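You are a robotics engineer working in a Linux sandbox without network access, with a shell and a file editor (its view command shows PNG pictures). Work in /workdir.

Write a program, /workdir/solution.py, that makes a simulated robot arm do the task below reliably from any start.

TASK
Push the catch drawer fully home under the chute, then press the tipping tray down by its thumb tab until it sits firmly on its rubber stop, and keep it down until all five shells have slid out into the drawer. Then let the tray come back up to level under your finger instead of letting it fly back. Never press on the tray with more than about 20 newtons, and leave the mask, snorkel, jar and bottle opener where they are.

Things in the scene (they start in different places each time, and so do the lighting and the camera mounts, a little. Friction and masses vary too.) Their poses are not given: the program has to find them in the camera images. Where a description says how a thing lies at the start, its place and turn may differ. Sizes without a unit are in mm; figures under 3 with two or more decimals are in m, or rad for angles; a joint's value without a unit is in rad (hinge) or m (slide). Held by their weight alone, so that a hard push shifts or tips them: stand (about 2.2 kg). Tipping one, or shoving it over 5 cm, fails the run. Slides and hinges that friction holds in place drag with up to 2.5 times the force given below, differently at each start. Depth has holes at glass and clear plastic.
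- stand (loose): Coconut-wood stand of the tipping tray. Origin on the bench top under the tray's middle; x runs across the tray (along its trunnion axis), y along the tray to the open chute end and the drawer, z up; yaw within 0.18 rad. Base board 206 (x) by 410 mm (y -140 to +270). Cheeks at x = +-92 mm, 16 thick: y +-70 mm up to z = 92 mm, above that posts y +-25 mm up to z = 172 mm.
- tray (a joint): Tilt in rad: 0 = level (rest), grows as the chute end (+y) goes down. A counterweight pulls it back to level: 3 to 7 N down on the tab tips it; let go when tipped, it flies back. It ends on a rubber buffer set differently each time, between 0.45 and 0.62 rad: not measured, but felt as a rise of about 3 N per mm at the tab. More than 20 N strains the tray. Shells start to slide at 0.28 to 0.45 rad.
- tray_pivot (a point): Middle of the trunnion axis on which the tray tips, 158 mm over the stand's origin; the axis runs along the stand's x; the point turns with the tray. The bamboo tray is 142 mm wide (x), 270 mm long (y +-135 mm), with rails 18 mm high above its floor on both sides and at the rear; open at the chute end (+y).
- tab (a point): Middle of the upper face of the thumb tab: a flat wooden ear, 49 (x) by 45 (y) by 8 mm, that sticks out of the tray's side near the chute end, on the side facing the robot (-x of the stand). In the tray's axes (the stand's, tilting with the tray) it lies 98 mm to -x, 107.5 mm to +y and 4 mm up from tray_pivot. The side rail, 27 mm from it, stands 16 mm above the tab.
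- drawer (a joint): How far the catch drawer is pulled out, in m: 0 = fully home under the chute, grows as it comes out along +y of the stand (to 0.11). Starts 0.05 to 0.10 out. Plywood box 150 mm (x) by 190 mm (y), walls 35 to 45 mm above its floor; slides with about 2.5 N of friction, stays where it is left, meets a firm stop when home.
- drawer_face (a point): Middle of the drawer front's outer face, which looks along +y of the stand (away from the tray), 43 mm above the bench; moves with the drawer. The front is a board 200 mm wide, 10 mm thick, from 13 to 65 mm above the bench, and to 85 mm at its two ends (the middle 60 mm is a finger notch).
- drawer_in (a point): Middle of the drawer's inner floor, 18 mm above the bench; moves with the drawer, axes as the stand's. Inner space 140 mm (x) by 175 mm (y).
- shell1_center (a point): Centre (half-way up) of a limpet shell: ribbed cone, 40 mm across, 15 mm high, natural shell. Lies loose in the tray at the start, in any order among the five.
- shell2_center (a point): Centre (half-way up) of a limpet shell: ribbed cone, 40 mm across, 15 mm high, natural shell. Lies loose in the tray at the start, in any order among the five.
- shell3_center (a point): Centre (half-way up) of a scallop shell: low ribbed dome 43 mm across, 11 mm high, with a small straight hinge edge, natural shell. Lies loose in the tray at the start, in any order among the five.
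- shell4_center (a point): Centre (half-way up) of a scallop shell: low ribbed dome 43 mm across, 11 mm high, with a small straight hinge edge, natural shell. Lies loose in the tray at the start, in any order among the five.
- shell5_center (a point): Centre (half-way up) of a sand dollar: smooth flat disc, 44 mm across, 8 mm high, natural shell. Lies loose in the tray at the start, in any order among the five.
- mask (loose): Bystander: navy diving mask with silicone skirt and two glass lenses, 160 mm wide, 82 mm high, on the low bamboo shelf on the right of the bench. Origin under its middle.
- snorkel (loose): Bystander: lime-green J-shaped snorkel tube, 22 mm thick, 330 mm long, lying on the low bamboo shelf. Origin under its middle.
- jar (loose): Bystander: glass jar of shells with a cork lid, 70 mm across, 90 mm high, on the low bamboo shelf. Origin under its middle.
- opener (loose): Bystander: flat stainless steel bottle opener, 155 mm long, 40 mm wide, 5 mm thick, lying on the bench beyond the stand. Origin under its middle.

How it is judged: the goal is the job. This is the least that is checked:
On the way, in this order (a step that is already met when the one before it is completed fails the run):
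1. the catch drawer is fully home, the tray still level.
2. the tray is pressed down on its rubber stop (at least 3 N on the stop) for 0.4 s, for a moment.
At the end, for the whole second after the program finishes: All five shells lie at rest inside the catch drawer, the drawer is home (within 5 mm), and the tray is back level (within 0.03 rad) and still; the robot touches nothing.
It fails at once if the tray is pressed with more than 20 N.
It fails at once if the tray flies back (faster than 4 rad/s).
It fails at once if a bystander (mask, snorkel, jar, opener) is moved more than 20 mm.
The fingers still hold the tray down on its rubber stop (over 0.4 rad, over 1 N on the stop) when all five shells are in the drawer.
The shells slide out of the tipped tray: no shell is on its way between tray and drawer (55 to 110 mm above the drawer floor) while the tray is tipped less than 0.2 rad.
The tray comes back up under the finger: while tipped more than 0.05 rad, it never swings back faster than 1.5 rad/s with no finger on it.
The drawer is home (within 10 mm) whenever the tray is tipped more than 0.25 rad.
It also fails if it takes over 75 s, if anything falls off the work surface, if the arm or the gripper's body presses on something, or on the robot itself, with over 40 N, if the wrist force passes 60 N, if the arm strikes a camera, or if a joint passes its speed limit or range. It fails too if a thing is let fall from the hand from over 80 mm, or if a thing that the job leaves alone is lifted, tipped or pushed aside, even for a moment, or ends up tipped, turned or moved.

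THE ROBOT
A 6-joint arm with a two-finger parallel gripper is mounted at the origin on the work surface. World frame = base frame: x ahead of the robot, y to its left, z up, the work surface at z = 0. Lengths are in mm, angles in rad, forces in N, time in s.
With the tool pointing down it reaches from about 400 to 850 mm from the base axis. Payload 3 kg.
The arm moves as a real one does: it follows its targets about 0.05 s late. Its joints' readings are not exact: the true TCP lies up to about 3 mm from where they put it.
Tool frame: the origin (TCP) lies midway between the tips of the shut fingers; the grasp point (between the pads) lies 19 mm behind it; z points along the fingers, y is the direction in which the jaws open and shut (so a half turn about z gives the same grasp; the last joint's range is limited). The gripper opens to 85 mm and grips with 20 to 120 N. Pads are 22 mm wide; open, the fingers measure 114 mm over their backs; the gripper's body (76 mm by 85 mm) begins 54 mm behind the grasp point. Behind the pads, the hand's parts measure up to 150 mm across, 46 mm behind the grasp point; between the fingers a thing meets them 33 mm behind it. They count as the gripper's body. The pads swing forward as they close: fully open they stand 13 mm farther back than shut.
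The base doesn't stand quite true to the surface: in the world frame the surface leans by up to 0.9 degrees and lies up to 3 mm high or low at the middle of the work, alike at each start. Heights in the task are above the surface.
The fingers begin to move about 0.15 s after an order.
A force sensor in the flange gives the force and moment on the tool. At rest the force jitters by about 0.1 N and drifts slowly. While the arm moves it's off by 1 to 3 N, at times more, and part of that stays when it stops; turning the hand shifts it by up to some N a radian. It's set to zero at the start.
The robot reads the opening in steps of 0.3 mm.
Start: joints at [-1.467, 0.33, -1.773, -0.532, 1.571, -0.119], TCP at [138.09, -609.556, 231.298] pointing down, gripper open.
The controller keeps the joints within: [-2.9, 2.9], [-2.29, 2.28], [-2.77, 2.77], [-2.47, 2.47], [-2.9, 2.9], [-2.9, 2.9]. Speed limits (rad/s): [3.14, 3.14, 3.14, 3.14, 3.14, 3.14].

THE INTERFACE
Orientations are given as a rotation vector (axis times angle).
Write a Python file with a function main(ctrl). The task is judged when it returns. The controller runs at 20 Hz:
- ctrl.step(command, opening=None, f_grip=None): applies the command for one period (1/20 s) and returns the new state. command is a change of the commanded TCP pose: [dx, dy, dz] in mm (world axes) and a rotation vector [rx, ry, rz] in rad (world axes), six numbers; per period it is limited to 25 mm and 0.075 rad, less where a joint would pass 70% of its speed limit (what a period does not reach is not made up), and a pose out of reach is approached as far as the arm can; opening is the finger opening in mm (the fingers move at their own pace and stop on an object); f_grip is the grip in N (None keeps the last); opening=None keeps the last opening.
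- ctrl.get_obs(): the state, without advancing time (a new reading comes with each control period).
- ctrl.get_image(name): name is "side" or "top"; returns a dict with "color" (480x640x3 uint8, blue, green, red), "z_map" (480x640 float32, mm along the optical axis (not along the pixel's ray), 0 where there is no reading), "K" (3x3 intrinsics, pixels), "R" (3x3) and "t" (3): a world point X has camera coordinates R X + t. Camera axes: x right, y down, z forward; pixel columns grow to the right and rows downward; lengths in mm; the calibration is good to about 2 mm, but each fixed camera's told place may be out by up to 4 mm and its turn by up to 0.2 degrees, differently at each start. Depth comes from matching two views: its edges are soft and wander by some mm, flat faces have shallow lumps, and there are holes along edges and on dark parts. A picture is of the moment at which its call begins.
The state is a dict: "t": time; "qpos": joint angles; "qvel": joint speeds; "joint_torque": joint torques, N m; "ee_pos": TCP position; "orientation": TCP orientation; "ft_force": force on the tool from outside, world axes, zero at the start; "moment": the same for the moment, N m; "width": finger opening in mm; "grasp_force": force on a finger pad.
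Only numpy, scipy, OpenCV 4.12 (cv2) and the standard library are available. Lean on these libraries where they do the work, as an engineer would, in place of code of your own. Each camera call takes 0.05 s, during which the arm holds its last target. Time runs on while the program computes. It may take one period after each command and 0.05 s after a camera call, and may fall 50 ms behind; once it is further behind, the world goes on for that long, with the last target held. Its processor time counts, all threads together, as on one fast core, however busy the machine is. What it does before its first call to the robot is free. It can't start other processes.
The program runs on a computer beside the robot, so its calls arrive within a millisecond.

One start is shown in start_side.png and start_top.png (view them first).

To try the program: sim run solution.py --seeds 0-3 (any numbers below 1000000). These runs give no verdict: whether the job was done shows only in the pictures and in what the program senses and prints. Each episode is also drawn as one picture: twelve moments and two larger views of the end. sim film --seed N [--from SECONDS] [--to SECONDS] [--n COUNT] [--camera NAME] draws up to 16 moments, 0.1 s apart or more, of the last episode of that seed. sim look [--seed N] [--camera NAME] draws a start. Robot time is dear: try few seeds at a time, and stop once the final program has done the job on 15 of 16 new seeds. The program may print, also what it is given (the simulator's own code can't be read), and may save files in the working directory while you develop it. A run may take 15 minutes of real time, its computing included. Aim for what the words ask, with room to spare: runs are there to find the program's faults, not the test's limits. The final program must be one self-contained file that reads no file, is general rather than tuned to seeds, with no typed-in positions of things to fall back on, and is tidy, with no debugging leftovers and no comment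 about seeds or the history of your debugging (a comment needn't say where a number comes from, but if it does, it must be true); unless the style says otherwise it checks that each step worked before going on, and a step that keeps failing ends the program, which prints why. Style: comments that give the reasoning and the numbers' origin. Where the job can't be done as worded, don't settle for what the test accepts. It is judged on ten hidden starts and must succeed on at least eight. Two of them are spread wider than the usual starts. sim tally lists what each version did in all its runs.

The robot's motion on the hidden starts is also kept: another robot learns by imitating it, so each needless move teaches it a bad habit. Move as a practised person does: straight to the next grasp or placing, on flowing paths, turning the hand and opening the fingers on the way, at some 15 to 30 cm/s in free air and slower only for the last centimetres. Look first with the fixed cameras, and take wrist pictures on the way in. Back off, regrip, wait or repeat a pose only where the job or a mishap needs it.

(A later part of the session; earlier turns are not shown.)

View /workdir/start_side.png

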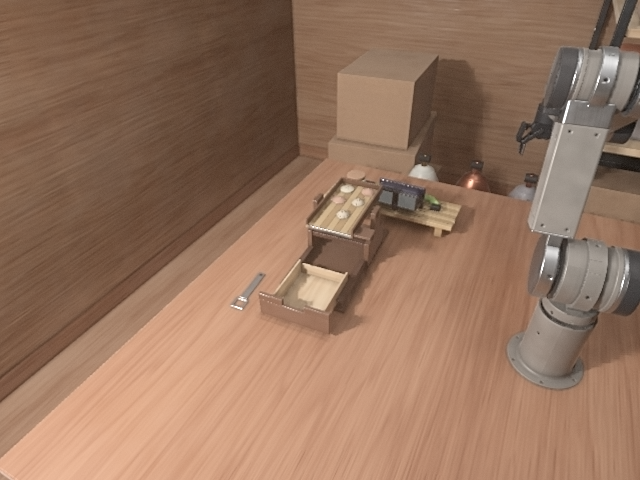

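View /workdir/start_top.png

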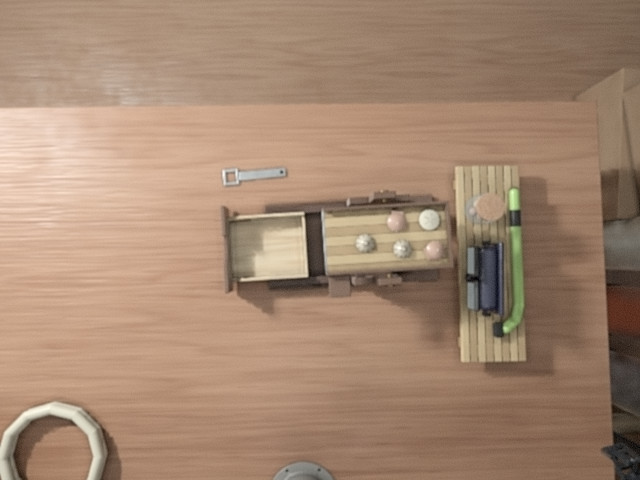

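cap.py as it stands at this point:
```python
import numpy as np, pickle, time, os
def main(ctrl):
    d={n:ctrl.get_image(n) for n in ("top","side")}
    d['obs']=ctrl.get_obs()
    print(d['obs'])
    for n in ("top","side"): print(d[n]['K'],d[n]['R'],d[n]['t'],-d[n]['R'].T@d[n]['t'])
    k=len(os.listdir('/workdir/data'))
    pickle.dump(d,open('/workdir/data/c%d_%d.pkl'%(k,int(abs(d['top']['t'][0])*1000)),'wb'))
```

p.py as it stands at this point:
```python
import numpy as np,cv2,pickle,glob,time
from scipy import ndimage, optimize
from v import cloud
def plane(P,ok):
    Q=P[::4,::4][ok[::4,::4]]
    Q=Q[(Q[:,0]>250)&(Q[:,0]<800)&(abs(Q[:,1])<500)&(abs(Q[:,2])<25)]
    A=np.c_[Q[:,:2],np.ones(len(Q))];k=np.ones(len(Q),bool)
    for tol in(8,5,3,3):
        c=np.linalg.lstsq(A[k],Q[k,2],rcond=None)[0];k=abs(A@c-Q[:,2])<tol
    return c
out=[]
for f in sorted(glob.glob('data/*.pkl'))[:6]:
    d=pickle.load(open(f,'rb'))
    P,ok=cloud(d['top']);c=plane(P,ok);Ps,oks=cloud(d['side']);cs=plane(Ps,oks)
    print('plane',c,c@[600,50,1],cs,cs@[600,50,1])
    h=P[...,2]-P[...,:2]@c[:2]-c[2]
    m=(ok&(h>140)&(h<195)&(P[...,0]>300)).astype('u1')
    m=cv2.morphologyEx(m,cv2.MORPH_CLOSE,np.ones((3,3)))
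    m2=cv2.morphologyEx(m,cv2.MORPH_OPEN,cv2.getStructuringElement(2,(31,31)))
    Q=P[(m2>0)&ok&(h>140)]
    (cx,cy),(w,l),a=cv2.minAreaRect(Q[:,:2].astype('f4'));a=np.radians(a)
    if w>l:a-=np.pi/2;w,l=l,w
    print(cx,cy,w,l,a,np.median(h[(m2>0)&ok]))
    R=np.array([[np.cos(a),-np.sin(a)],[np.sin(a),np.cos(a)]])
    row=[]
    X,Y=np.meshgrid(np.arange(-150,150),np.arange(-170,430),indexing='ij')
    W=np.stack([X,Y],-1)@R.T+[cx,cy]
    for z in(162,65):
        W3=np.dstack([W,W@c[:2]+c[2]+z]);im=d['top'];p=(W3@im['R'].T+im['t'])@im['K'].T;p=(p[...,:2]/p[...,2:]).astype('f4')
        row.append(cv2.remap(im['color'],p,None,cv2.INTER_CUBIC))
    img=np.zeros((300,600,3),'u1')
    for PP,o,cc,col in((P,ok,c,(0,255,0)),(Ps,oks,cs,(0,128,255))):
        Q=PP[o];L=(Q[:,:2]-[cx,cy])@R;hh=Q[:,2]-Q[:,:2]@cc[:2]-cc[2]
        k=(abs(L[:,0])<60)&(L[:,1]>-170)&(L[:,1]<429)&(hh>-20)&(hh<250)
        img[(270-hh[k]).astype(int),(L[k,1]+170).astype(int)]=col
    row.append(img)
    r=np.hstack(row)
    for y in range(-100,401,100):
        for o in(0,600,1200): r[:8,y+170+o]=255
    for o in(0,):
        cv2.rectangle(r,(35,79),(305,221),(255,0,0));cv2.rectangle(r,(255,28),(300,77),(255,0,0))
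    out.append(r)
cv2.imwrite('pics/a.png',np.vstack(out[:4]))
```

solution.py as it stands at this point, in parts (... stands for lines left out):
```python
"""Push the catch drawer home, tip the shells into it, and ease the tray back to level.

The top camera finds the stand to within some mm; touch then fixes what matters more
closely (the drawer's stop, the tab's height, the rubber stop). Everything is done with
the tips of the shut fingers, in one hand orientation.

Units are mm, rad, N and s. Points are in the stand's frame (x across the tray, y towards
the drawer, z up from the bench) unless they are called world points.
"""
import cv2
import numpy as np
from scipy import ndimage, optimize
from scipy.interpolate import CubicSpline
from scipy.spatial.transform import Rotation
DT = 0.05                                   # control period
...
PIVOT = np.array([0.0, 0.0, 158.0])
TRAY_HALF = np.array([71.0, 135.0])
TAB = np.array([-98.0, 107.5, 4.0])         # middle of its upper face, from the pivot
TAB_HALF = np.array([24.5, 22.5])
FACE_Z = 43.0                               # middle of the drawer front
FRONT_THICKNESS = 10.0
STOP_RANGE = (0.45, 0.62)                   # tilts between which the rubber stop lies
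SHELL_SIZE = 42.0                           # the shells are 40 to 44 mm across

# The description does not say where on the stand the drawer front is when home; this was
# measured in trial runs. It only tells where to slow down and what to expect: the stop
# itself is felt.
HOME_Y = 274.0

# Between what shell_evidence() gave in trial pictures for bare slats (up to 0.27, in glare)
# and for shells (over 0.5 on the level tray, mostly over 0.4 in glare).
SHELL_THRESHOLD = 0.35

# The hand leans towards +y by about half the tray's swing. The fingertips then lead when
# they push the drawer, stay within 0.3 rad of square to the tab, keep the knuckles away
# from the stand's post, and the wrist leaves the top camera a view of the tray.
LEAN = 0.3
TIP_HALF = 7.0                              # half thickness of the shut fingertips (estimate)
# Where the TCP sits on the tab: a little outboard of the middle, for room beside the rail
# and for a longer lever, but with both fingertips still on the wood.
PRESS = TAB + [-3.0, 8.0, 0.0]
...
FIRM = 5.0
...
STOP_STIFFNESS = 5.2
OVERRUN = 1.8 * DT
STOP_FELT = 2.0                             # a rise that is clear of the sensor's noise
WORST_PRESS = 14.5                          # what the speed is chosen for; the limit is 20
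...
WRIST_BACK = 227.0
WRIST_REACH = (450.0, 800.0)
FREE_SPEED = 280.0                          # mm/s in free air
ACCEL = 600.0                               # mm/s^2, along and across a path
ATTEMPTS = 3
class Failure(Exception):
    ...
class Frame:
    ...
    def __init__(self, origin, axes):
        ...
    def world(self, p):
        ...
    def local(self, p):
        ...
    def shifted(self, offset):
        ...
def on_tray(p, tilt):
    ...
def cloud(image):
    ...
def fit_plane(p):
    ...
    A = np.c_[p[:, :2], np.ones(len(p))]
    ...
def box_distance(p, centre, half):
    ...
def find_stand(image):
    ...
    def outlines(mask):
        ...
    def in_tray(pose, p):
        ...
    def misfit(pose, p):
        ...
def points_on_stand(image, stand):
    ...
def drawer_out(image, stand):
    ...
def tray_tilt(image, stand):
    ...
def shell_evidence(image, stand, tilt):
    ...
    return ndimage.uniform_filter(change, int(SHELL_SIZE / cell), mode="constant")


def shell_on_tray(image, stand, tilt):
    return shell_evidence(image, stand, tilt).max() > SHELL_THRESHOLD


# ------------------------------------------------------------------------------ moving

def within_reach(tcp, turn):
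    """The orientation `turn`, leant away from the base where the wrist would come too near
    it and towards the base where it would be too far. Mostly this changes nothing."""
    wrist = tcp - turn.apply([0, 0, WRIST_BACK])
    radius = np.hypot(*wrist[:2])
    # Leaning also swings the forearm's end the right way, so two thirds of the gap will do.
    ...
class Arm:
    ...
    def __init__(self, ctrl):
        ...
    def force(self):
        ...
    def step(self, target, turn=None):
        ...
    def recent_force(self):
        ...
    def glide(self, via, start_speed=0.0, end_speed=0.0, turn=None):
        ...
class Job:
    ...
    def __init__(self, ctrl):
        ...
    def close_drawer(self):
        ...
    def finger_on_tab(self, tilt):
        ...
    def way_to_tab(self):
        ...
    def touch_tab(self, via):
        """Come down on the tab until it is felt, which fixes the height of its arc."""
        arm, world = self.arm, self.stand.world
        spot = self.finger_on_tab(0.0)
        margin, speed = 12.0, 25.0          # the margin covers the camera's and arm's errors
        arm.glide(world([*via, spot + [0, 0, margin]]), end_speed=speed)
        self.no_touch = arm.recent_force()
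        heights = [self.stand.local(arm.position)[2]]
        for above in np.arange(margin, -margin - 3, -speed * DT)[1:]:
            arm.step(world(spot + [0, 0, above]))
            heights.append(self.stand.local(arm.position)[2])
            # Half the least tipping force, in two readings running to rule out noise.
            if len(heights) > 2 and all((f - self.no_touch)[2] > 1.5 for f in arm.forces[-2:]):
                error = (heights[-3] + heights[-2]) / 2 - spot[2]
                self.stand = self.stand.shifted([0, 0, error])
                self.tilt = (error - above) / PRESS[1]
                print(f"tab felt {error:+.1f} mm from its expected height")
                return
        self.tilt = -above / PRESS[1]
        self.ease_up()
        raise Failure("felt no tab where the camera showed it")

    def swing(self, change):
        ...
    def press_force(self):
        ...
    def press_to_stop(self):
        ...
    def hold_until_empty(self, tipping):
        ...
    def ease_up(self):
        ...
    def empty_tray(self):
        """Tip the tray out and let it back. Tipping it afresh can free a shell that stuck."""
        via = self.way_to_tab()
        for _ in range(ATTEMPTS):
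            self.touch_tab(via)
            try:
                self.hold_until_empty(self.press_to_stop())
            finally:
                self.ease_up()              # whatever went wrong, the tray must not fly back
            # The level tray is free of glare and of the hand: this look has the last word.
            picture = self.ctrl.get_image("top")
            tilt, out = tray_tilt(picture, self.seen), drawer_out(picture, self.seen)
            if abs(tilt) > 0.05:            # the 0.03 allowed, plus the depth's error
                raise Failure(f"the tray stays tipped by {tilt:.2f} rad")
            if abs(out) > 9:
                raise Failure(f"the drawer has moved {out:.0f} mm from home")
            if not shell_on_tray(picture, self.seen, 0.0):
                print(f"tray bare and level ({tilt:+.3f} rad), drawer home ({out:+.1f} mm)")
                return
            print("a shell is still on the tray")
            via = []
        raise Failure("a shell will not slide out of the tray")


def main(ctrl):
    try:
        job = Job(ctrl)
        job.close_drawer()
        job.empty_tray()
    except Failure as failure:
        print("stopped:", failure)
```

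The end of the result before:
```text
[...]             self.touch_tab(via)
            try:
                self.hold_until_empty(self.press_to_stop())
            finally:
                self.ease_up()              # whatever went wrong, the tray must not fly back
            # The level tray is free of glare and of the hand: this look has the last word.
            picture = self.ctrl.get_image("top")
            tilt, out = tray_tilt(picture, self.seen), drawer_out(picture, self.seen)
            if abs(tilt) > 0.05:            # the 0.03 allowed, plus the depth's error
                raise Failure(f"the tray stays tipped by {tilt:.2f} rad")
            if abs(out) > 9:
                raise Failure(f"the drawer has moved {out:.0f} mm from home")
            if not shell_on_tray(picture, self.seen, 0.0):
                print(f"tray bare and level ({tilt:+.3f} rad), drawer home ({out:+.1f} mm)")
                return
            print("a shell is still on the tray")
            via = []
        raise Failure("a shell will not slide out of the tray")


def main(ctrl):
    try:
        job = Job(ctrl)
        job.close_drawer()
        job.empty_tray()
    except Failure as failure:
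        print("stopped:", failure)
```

```bash
cd /workdir; cat > d.py <<'E'
import sys,pickle,numpy as np,solution as S,glob,cv2
np.set_printoptions(precision=1,suppress=True,linewidth=200)
def dr(im,s):
    x, y = np.meshgrid(np.arange(-66,67, 2.0), np.arange(145,256, 2.0), indexing="ij")
    fl=s.world(np.dstack([x,y,0*x+25]));px=(fl@im['R'].T+im['t'])@im['K'].T;px=(px[...,:2]/px[...,2:]).astype('f4')
    return cv2.GaussianBlur(cv2.remap(im['color'],px,None,1).astype('f4'),(0,0),1)
for f in sorted(glob.glob('logs/*.pkl')):
    L,I=pickle.load(open(f,'rb'));s=S.find_stand(I[0][2])
    t=np.array([o['t'] for c,o in L]);P=s.local(np.array([o['ee_pos'] for c,o in L]));F=np.array([o['ft_force'] for c,o in L])@s.axes
    i0=np.searchsorted(t,I[1][0]-1e-3);free=np.median(F[i0+12:i0+25,1])
    j=[i for i in range(i0+25,len(t)) if P[i,1]<130 and P[i,2]<185 and F[i,2]-np.median(F[i-10:i-2,2])>3][0]
    z=np.median(F[j-20:j-12,2]);d=F[j-12:j-1,2]-z
    D=[dr(im,s) for tt,n,im in I[2:-1] if n=='top'][-4:]
    print(f[5:-4].rjust(6),'drawer',F[i0-3:i0+2,1]-free,'tabnoise %.1f'%np.minimum(d[1:],d[:-1]).max(),F[j:j+2,2]-z,'move',np.array([abs(a-b).max() for a,b in zip(D,D[1:])]))
E
python3 d.py
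```

```text
 12272 drawer [ 3.5  3.1  5.7 10.3 10.4] tabnoise 0.2 [4.2 4.3] move [29.3 23.4 22.9]
 21936 drawer [ 3.7  3.4  4.2 11.9 10.4] tabnoise 0.7 [5.6 6.1] move [114.   63.1   6.1]
 32277 drawer [ 5.4  5.3  5.1  9.8 10.6] tabnoise 0.2 [4.8 4.1] move [90.4 17.3  9.8]
 32989 drawer [2.3 2.3 3.7 9.3 8.8] tabnoise 0.3 [5.9 5.2] move [8.2 2.7 2.8]
 36060 drawer [3.4 4.  3.8 9.1 8.7] tabnoise 1.0 [4.6 6.5] move [15.6  3.1 16.2]
 36644 drawer [ 3.3  2.9  2.5  9.1 10.4] tabnoise -0.1 [6.  5.6] move [110.8  13.9  16.5]
 45124 drawer [3.5 3.8 3.5 9.3 9.3] tabnoise 0.7 [5.9 5.7] move [7.6 5.2 3.3]
 46690 drawer [ 3.2  3.6  5.2 10.5  9.5] tabnoise 0.6 [6.7 6. ] move [16.8  2.6  3.1]
 48472 drawer [ 4.7  4.9  4.  11.3 11.5] tabnoise 1.0 [5.5 5.1] move [ 4.7 10.7 10.7]
 49860 drawer [ 6.1  6.   6.  11.  14.1] tabnoise 0.2 [4.4 4.8] move [103.9  18.1   5.5]
 60788 drawer [ 3.5  3.6  3.6  7.4 10.4] tabnoise -0.4 [2.7 4.7] move [91.8 94.  14.4]
  8488 drawer [ 4.7  4.6  4.9 11.5  9.8] tabnoise 0.1 [4.2 4.1] move [27.4 55.9 18.9]
```

```bash
cd /workdir; python3 - <<'E'
s=open('solution.py').read()
s=s.replace('''# ------------------------------------------------------------------------------ moving
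''','''def drawer_motion(before, after, stand):
    """The largest change in grey level inside the shut drawer between two pictures."""
    points, valid = cloud(after)
    x, y, z = np.moveaxis(stand.local(points), -1, 0)
    # The drawer's inside, up to its walls; shrunk a little to keep off the hand's outline.
    inside = valid & (np.abs(x) < 72) & (y > HOME_Y - 190) & (y < HOME_Y - 8) & (z < 63)
    inside = ndimage.binary_erosion(ndimage.binary_closing(inside), iterations=2)
    change = cv2.GaussianBlur(after["color"].astype(np.float32) - before["color"], (0, 0), 1.2)
    return np.abs(change[inside]).max(initial=0)


# ------------------------------------------------------------------------------ moving
''')
s=s.replace('''        raise Failure("a shell will not slide out of the tray")
''','''        raise Failure("a shell will not slide out of the tray")

    def see_shells_settle(self):
        """A shell that lands on its back can rock for a while. The side camera sees the
        part of the drawer that the tray hides from the top one."""
        def look():
            return [self.ctrl.get_image(name) for name in ("top", "side")]

        start, before = self.ctrl.get_obs()["t"], look()
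        while self.ctrl.get_obs()["t"] < start + 15:
            after = look()
            motion = max(drawer_motion(*pair, self.seen) for pair in zip(before, after))
            if motion < STILL_THRESHOLD:
                print(f"shells seen at rest after {self.ctrl.get_obs()['t'] - start:.1f} s")
                return
            before = after
        raise Failure("the shells in the drawer do not come to rest")
''').replace('''        job.empty_tray()
''','''        job.empty_tray()
        job.see_shells_settle()
''').replace('''SHELL_THRESHOLD = 0.35
''','''SHELL_THRESHOLD = 0.35
# About twice what drawer_motion() gave in trial pictures from pixel noise alone.
STILL_THRESHOLD = 6.0
''').replace('''            # Half the least tipping force, in two readings running to rule out noise.''','''            # Well under the least tipping force, in two readings running to rule out noise.''').replace("[2] > 1.5 for","[2] > 1.8 for").replace("It only tells where to slow down and what to expect: the stop\n# itself is felt.","It is a size of the stand, which tells where to slow down and what\n# to expect; the stop itself is felt.").replace("the tips of the shut fingers, in one hand orientation.","the tips of the shut fingers, with the hand held the same way throughout.")
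open('solution.py','w').write(s)
E
cat > hook.py <<'E'

def _settle(self):
    look=lambda:[self.ctrl.get_image(n) for n in ("top","side")]
    b=look();r=[]
    for i in range(12):
        a=look();r.append([drawer_motion(*p,self.seen) for p in zip(b,a)]);b=a
    print(np.array(r).T.round(1),self.ctrl.get_obs()['t'],self.arm.time)
Job.see_shells_settle=_settle
E
cat solution.py hook.py > dev.py; sim run dev.py --seeds 2,6,10 || sim run dev.py --seeds 6-7
```

```text
seed 2: ran (14.95 s)
  peaks (forces smoothed over 0.04 s; joint_speed as a share of its limit): {'wrist_N': 12.58, 'joint_speed': 0.24}
  printed:
    drawer pushed in 79 mm to its stop, seen +1.0 mm from home
    tab felt +0.9 mm from its expected height
    held on the stop at 0.51 rad with 12.7 N (5.5 N of it to tip the tray) until it was bare
    tray bare and level (+0.004 rad), drawer home (+0.3 mm)
    [[1.7 1.8 2.2 1.9 2.3 3.4 2.6 2.4 3.5 1.9 2.3 2.2]
     [1.5 1.4 1.4 1.8 1.3 1.2 1.3 1.3 1.3 2.2 1.8 1. ]] 13.65 12.3
seed 6: ran (14.1 s)
  peaks (forces smoothed over 0.04 s; joint_speed as a share of its limit): {'wrist_N': 11.73, 'joint_speed': 0.26}
  printed:
    drawer pushed in 63 mm to its stop, seen -0.5 mm from home
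    tab felt +0.9 mm from its expected height
    held on the stop at 0.50 rad with 10.6 N (5.0 N of it to tip the tray) until it was bare
    tray bare and level (-0.008 rad), drawer home (+1.2 mm)
    [[3.8 2.2 2.  2.1 3.4 2.  3.7 2.  2.1 2.3 1.9 2.1]
     [1.4 3.  1.9 1.5 2.4 1.5 1.  1.4 1.5 1.3 1.1 2.3]] 12.8 11.45
seed 10: ran (15.15 s)
  peaks (forces smoothed over 0.04 s; joint_speed as a share of its limit): {'wrist_N': 13.85, 'joint_speed': 0.22}
  printed:
    drawer pushed in 76 mm to its stop, seen +1.3 mm from home
    tab felt +3.8 mm from its expected height
    held on the stop at 0.59 rad with 12.3 N (5.1 N of it to tip the tray) until it was bare
    tray bare and level (+0.002 rad), drawer home (+0.1 mm)
    [[5.5 3.2 2.3 2.2 5.8 6.3 1.9 1.9 3.2 2.1 2.  2.6]
     [3.5 1.7 2.8 2.8 2.8 1.8 1.1 1.1 1.9 1.6 4.6 2.5]] 13.85 12.5
seed 2 drawn, picture: /workdir/pics/film_25_2.png
seed 6 drawn, picture: /workdir/pics/film_25_6.png
seed 10 drawn, picture: /workdir/pics/film_25_10.png
3 run
```

```bash
cd /workdir; sed -i 's/STILL_THRESHOLD = 6.0/STILL_THRESHOLD = 4.5/' solution.py; sim run solution.py --seeds 100-107
```

```text
seed 100: ran (13.5 s)
  peaks (forces smoothed over 0.04 s; joint_speed as a share of its limit): {'wrist_N': 13.47, 'joint_speed': 0.26}
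  printed:
    drawer pushed in 97 mm to its stop, seen -1.2 mm from home
    tab felt +2.2 mm from its expected height
    held on the stop at 0.53 rad with 13.0 N (5.1 N of it to tip the tray) until it was bare
    tray bare and level (-0.011 rad), drawer home (-1.4 mm)
    shells seen at rest after 0.3 s
seed 101: ran (12.65 s)
  peaks (forces smoothed over 0.04 s; joint_speed as a share of its limit): {'wrist_N': 11.58, 'joint_speed': 0.26}
  printed:
    drawer pushed in 66 mm to its stop, seen -1.5 mm from home
    tab felt +8.4 mm from its expected height
    held on the stop at 0.49 rad with 12.3 N (5.1 N of it to tip the tray) until it was bare
    tray bare and level (-0.007 rad), drawer home (-1.6 mm)
    shells seen at rest after 0.2 s
seed 102: ran (14.45 s, 0.05 s of it while the program computed)
  peaks (forces smoothed over 0.04 s; joint_speed as a share of its limit): {'wrist_N': 11.31, 'joint_speed': 0.24}
  printed:
    drawer pushed in 79 mm to its stop, seen -1.9 mm from home
    tab felt -1.7 mm from its expected height
    held on the stop at 0.55 rad with 11.8 N (5.4 N of it to tip the tray) until it was bare
    tray bare and level (+0.001 rad), drawer home (-2.9 mm)
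    shells seen at rest after 0.2 s
seed 103: ran (14.75 s)
  peaks (forces smoothed over 0.04 s; joint_speed as a share of its limit): {'wrist_N': 13.22, 'joint_speed': 0.23}
  printed:
    drawer pushed in 93 mm to its stop, seen -1.4 mm from home
    tab felt +3.9 mm from its expected height
    held on the stop at 0.58 rad with 12.9 N (4.9 N of it to tip the tray) until it was bare
    tray bare and level (-0.000 rad), drawer home (-0.3 mm)
    shells seen at rest after 0.2 s
seed 104: ran (13.45 s)
  peaks (forces smoothed over 0.04 s; joint_speed as a share of its limit): {'wrist_N': 11.79, 'joint_speed': 0.24}
  printed:
    drawer pushed in 69 mm to its stop, seen +0.4 mm from home
    tab felt +3.9 mm from its expected height
    held on the stop at 0.51 rad with 12.1 N (5.4 N of it to tip the tray) until it was bare
    tray bare and level (+0.008 rad), drawer home (-0.2 mm)
    shells seen at rest after 0.4 s
seed 105: ran (15.1 s)
  peaks (forces smoothed over 0.04 s; joint_speed as a share of its limit): {'wrist_N': 11.67, 'joint_speed': 0.24}
  printed:
    drawer pushed in 68 mm to its stop, seen -2.2 mm from home
    tab felt -9.3 mm from its expected height
    held on the stop at 0.57 rad with 11.8 N (5.5 N of it to tip the tray) until it was bare
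    tray bare and level (-0.006 rad), drawer home (-3.4 mm)
    shells seen at rest after 0.2 s
seed 106: ran (14.65 s)
  peaks (forces smoothed over 0.04 s; joint_speed as a share of its limit): {'wrist_N': 16.4, 'joint_speed': 0.25}
  printed:
    drawer pushed in 94 mm to its stop, seen -3.8 mm from home
    tab felt -3.1 mm from its expected height
    held on the stop at 0.58 rad with 14.6 N (4.8 N of it to tip the tray) until it was bare
    tray bare and level (-0.014 rad), drawer home (-5.0 mm)
    shells seen at rest after 0.5 s
seed 107: ran (13.9 s)
  peaks (forces smoothed over 0.04 s; joint_speed as a share of its limit): {'wrist_N': 11.83, 'joint_speed': 0.22}
  printed:
    drawer pushed in 94 mm to its stop, seen -1.2 mm from home
    tab felt -1.7 mm from its expected height
    held on the stop at 0.55 rad with 12.3 N (4.8 N of it to tip the tray) until it was bare
    tray bare and level (+0.002 rad), drawer home (-1.8 mm)
    shells seen at rest after 0.2 s
seed 100 drawn, picture: /workdir/pics/film_33_100.png
seed 101 drawn, picture: /workdir/pics/film_33_101.png
seed 102 drawn, picture: /workdir/pics/film_33_102.png
seed 103 drawn, picture: /workdir/pics/film_33_103.png
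seed 104 drawn, picture: /workdir/pics/film_33_104.png
seed 105 drawn, picture: /workdir/pics/film_33_105.png
seed 106 drawn, picture: /workdir/pics/film_33_106.png
seed 107 drawn, picture: /workdir/pics/film_33_107.png
8 run
```

```bash
cd /workdir; sim run solution.py --seeds 108-115 | grep -v drawn; python3 - <<'E'
import cv2,glob,numpy as np
for k,rng in enumerate((range(100,108),range(108,116))):
    T=[]
    for s in rng:
        im=cv2.imread(sorted(glob.glob('pics/film_*_%d.png'%s))[-1])
        t=cv2.resize(np.hstack([im[800:1030,130:450],im[830:1060,790:1000]]),None,fx=1.8,fy=1.8,interpolation=cv2.INTER_CUBIC)
        cv2.putText(t,str(s),(5,25),0,.8,(0,255,255),2);T.append(t)
    cv2.imwrite('pics/end%d.png'%k,np.vstack([np.hstack(T[i:i+2]) for i in range(0,8,2)]))
E
```

View /workdir/pics/end0.png

View /workdir/pics/end1.png

```text
seed 108: ran (13.4 s)
  peaks (forces smoothed over 0.04 s; joint_speed as a share of its limit): {'wrist_N': 15.2, 'joint_speed': 0.25}
  printed:
    drawer pushed in 62 mm to its stop, seen -0.2 mm from home
    tab felt -4.3 mm from its expected height
    held on the stop at 0.59 rad with 14.4 N (4.5 N of it to tip the tray) until it was bare
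    tray bare and level (-0.003 rad), drawer home (+0.4 mm)
    shells seen at rest after 0.2 s
seed 109: ran (14.3 s)
  peaks (forces smoothed over 0.04 s; joint_speed as a share of its limit): {'wrist_N': 13.45, 'joint_speed': 0.23}
  printed:
    drawer pushed in 79 mm to its stop, seen +1.5 mm from home
    tab felt -1.6 mm from its expected height
    held on the stop at 0.58 rad with 12.6 N (5.2 N of it to tip the tray) until it was bare
    tray bare and level (+0.008 rad), drawer home (-0.9 mm)
    shells seen at rest after 0.2 s
seed 110: ran (13.95 s)
  peaks (forces smoothed over 0.04 s; joint_speed as a share of its limit): {'wrist_N': 13.14, 'joint_speed': 0.22}
  printed:
    drawer pushed in 95 mm to its stop, seen -0.6 mm from home
    tab felt -0.4 mm from its expected height
    held on the stop at 0.52 rad with 12.5 N (5.1 N of it to tip the tray) until it was bare
    tray bare and level (+0.000 rad), drawer home (-2.1 mm)
    shells seen at rest after 0.2 s
seed 111: ran (14.37 s, 0.07 s of it while the program computed)
  peaks (forces smoothed over 0.04 s; joint_speed as a share of its limit): {'wrist_N': 13.47, 'joint_speed': 0.22}
  printed:
    drawer pushed in 84 mm to its stop, seen -2.3 mm from home
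    tab felt -0.3 mm from its expected height
    held on the stop at 0.60 rad with 13.0 N (5.2 N of it to tip the tray) until it was bare
    tray bare and level (+0.009 rad), drawer home (-2.4 mm)
    shells seen at rest after 0.3 s
seed 112: ran (14.55 s)
  peaks (forces smoothed over 0.04 s; joint_speed as a share of its limit): {'wrist_N': 12.78, 'joint_speed': 0.25}
  printed:
    drawer pushed in 49 mm to its stop, seen -3.2 mm from home
    tab felt -8.2 mm from its expected height
    held on the stop at 0.54 rad with 12.0 N (5.1 N of it to tip the tray) until it was bare
    tray bare and level (+0.000 rad), drawer home (-3.3 mm)
    shells seen at rest after 0.3 s
seed 113: ran (13.5 s)
  peaks (forces smoothed over 0.04 s; joint_speed as a share of its limit): {'wrist_N': 12.85, 'joint_speed': 0.24}
  printed:
    drawer pushed in 71 mm to its stop, seen -2.8 mm from home
    tab felt +2.5 mm from its expected height
    held on the stop at 0.48 rad with 9.6 N (4.6 N of it to tip the tray) until it was bare
    tray bare and level (-0.013 rad), drawer home (-2.1 mm)
    shells seen at rest after 0.2 s
seed 114: ran (13.55 s)
  peaks (forces smoothed over 0.04 s; joint_speed as a share of its limit): {'wrist_N': 13.11, 'joint_speed': 0.22}
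  printed:
    drawer pushed in 49 mm to its stop, seen -0.2 mm from home
    tab felt -1.7 mm from its expected height
    held on the stop at 0.55 rad with 11.7 N (4.4 N of it to tip the tray) until it was bare
    tray bare and level (-0.004 rad), drawer home (-0.3 mm)
    shells seen at rest after 0.2 s
seed 115: ran (14.0 s)
  peaks (forces smoothed over 0.04 s; joint_speed as a share of its limit): {'wrist_N': 12.96, 'joint_speed': 0.25}
  printed:
    drawer pushed in 48 mm to its stop, seen -0.3 mm from home
    tab felt +0.6 mm from its expected height
    held on the stop at 0.58 rad with 12.5 N (5.0 N of it to tip the tray) until it was bare
    tray bare and level (-0.016 rad), drawer home (-0.0 mm)
    shells seen at rest after 0.2 s
8 run
```

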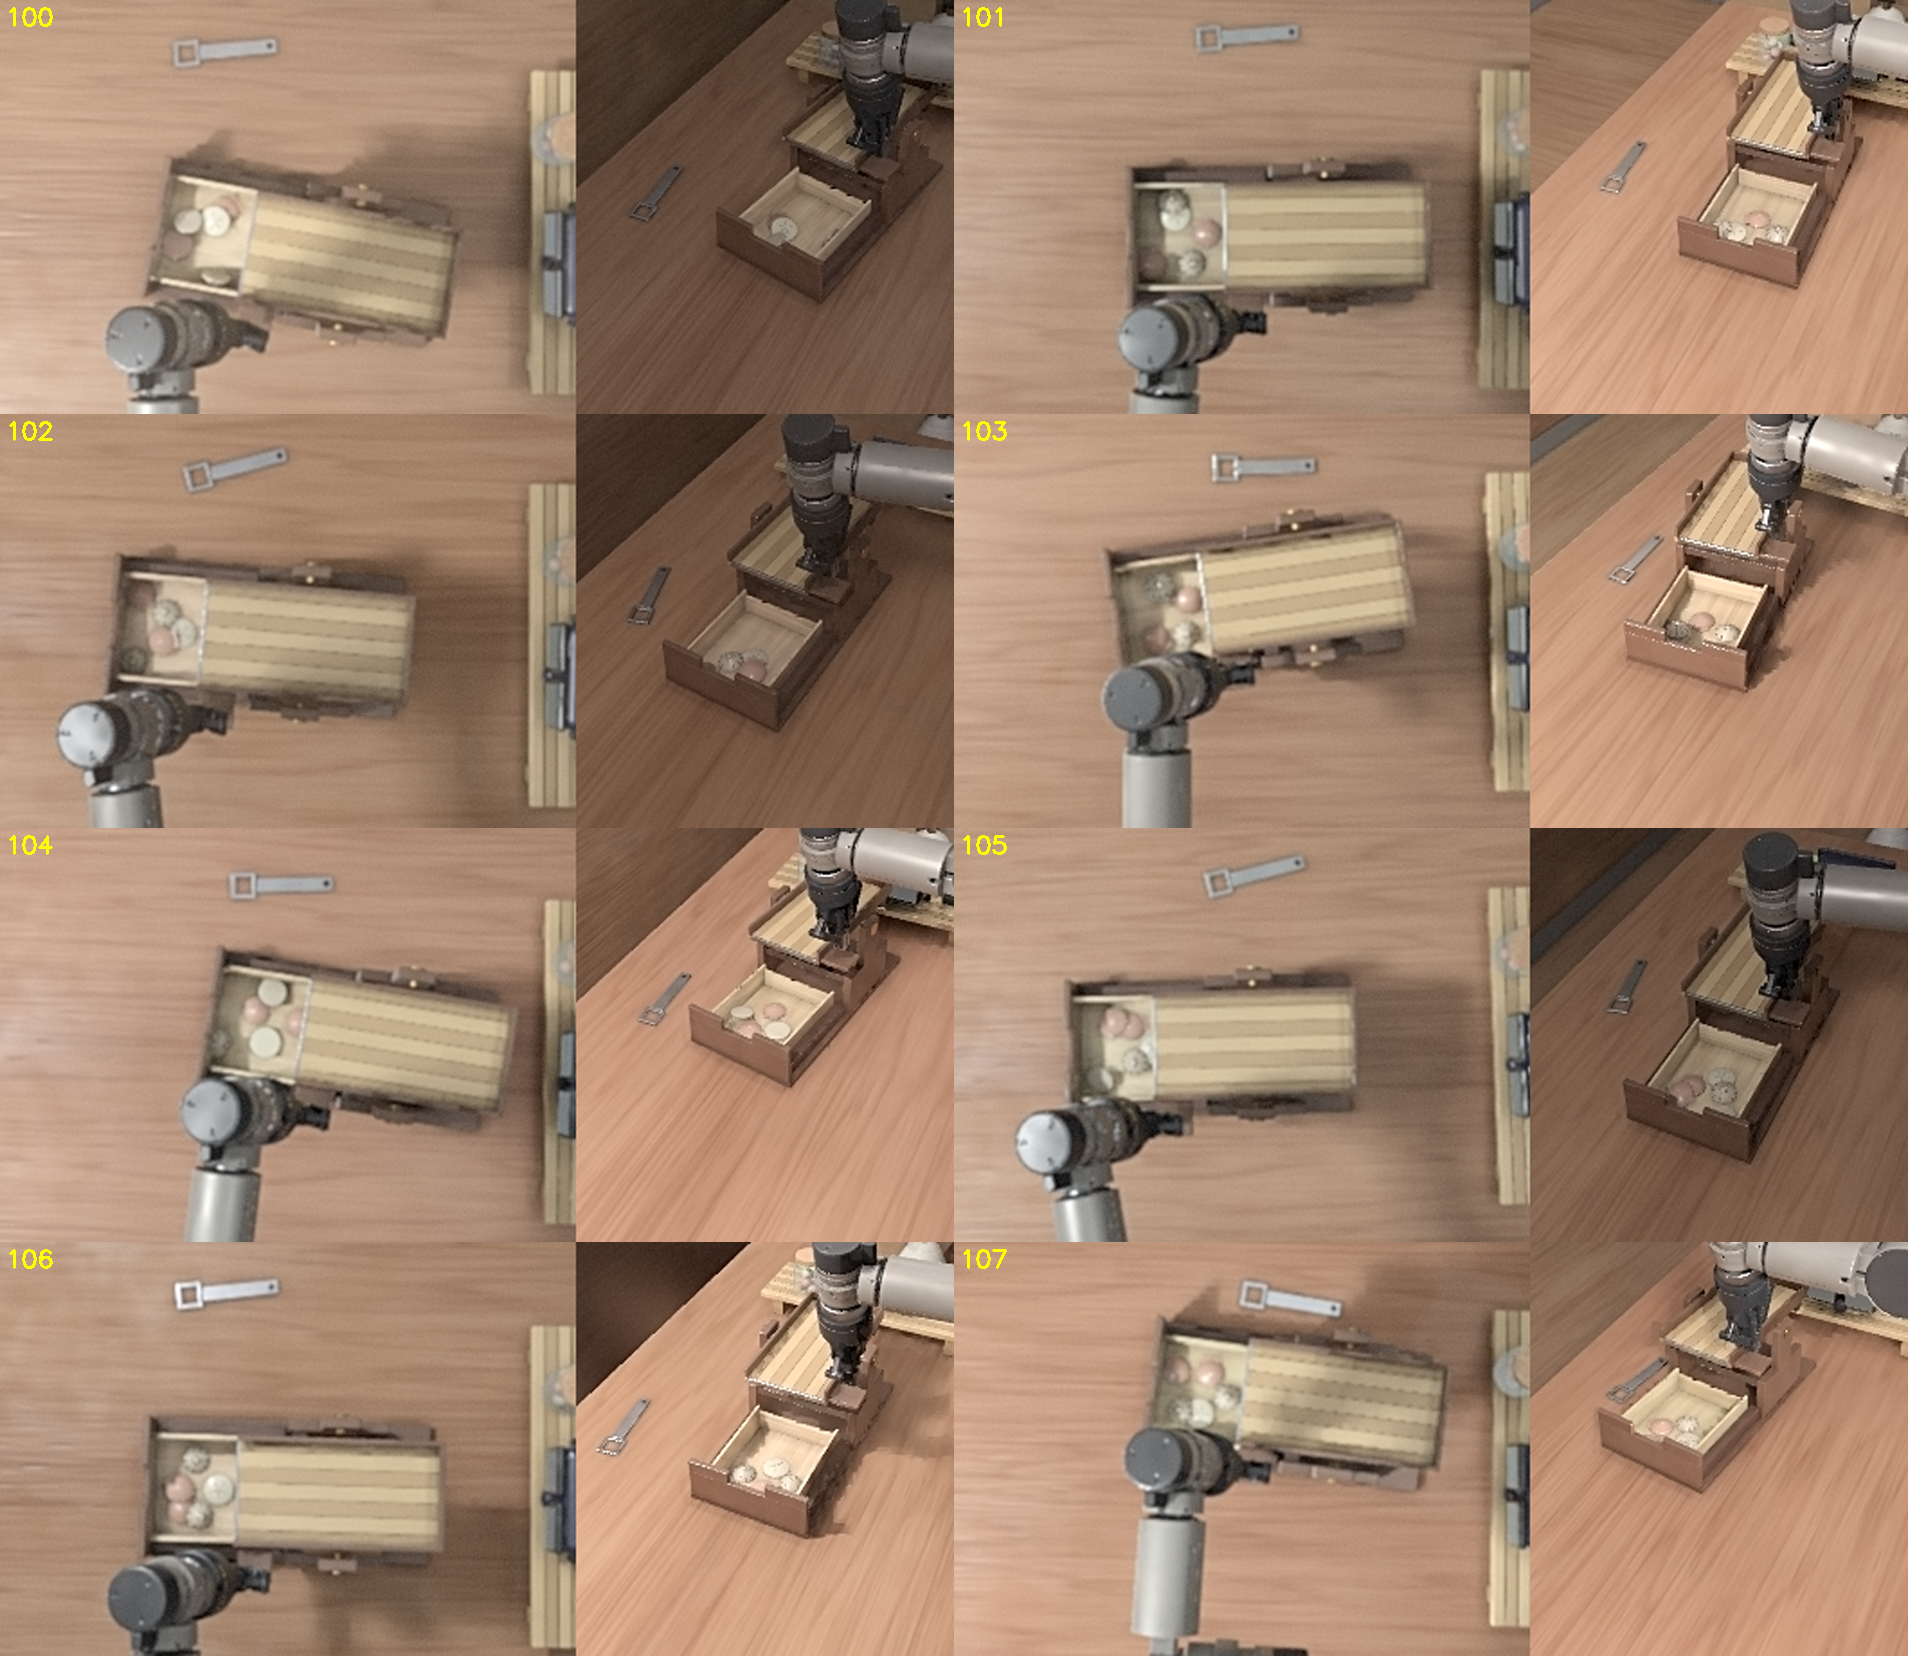

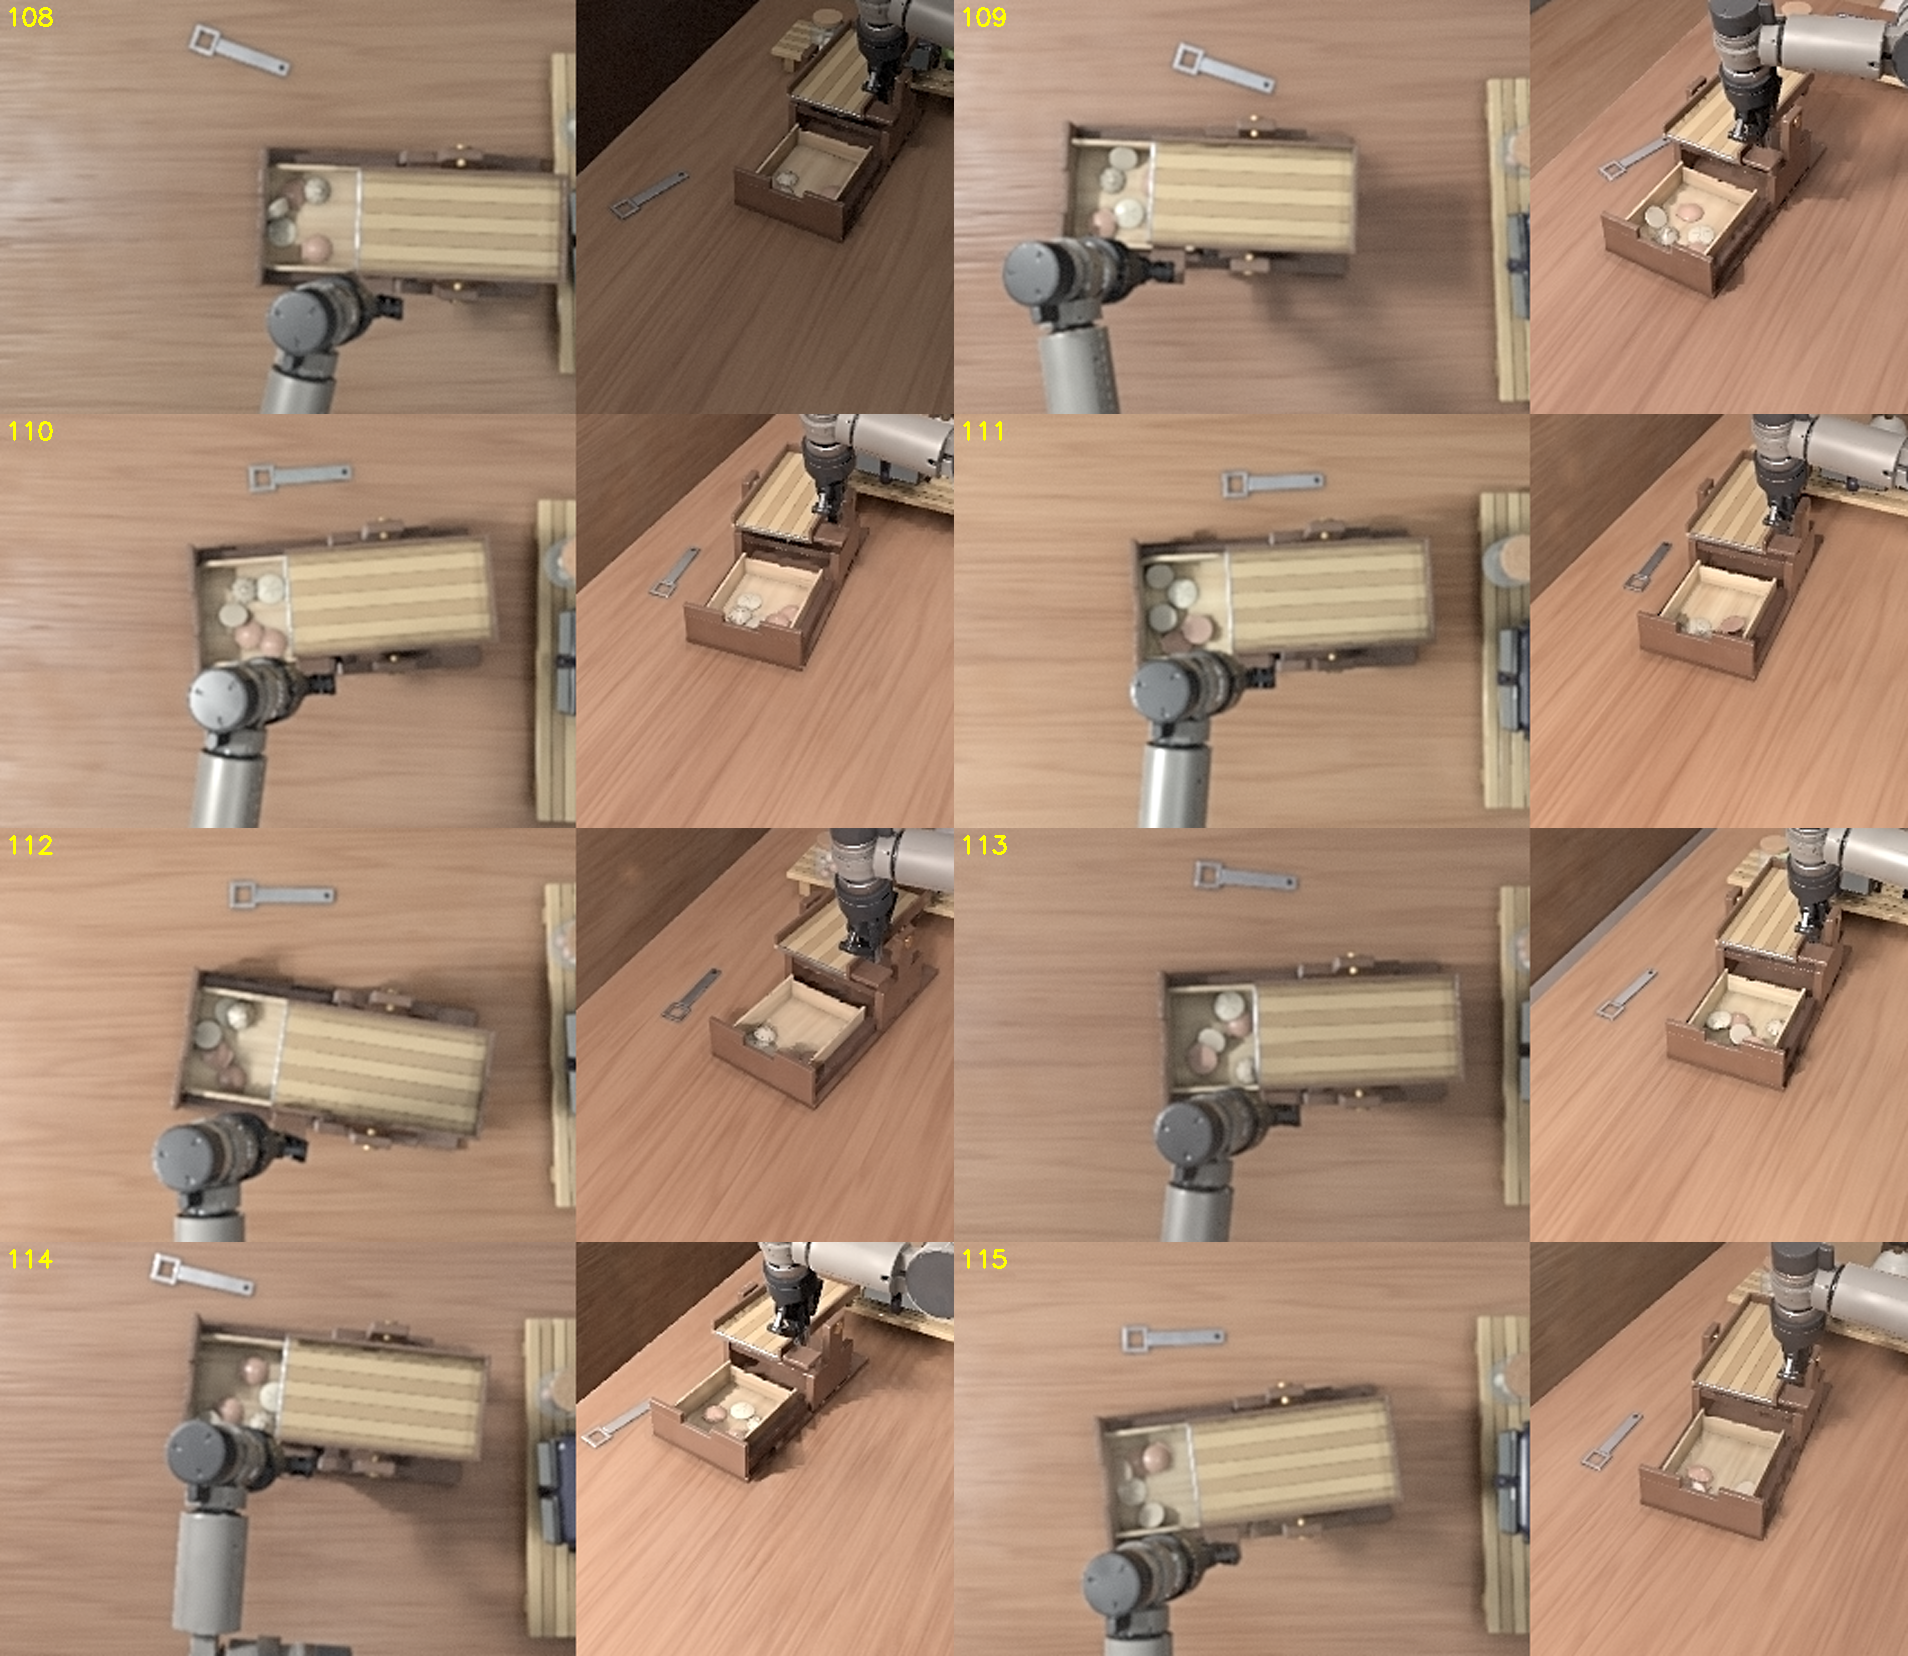

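```bash
cd /workdir; for s in 102 103 114 115; do sim film --seed $s --from 10.5 --to 10.5 --n 1 --camera top; done; sim run cap.py --seeds 108 >/dev/null; python3 - <<'E'
import glob,pickle,numpy as np,solution as S,cv2,os
f=max(glob.glob('data/*.pkl'),key=os.path.getmtime);im=pickle.load(open(f,'rb'))['top']
s=S.find_stand(im);print(s.origin,s.axes[1,0])
ns={};exec(open('solution.py').read().replace('< 38)','< 22)'),ns);s2=ns['find_stand'](im);print(s2.origin,s2.axes[1,0])
P,ok=S.cloud(im);L=s.local(P);m=ok&(L[...,1]<-145)&(L[...,1]>-300)&(abs(L[...,0])<200);print(np.percentile(L[m][:,2],[90,97,99,100]))
T=[]
for k in(102,103,114,115):
    a=cv2.imread(sorted(glob.glob('pics/part_*%d*.png'%k))[-1]);print(a.shape);h,w=a.shape[:2];T.append(cv2.resize(a[int(h*.3):int(h*.65),int(w*.25):int(w*.6)],(800,600),interpolation=cv2.INTER_CUBIC))
cv2.imwrite('pics/a.png',np.vstack([np.hstack(T[:2]),np.hstack(T[2:])]))
E
sim tally | tail -20
```

View /workdir/pics/a.png

```text
picture: /workdir/pics/part_1_102.png
picture: /workdir/pics/part_2_103.png
picture: /workdir/pics/part_3_114.png
picture: /workdir/pics/part_4_115.png
[ 535.90188289 -223.01909329    2.39207688] -0.057947808377005514
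[ 536.08744625 -221.95872064    2.39662339] -0.054985413656949346
[129.44824111 139.82829685 142.77245176 148.96629237]
(450, 1200, 3)
(450, 1200, 3)
(450, 1200, 3)
(450, 1200, 3)
version 1, cap.py: 7 runs, on seeds 0-5,108; peak wrist force 0 N, highest fall 0 mm, largest shift of a thing to be left alone 0 mm
version 2, dev.py: 1 runs, on seeds 0; peak wrist force 15 N, highest fall 44 mm, largest shift of a thing to be left alone 0 mm
version 3, dev.py: 3 runs, on seeds 2-4; peak wrist force 16 N, highest fall 43 mm, largest shift of a thing to be left alone 0 mm
version 4, dev.py: 2 runs, on seeds 1-2; peak wrist force 15 N, highest fall 49 mm, largest shift of a thing to be left alone 0 mm
version 5, dev.py: 4 runs, on seeds 5-8; peak wrist force 14 N, highest fall 50 mm, largest shift of a thing to be left alone 0 mm
version 6, dev.py: 4 runs, on seeds 9-12; peak wrist force 17 N, highest fall 47 mm, largest shift of a thing to be left alone 0 mm
version 7, dev.py: 2 runs, on seeds 7,11; peak wrist force 13 N, highest fall 46 mm, largest shift of a thing to be left alone 0 mm
version 8, dev.py: 3 runs, on seeds 2,6,10; peak wrist force 14 N, highest fall 50 mm, largest shift of a thing to be left alone 0 mm
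version 9, solution.py as it stands: 16 runs, on seeds 100-115; peak wrist force 16 N, highest fall 49 mm, largest shift of a thing to be left alone 0 mm
```

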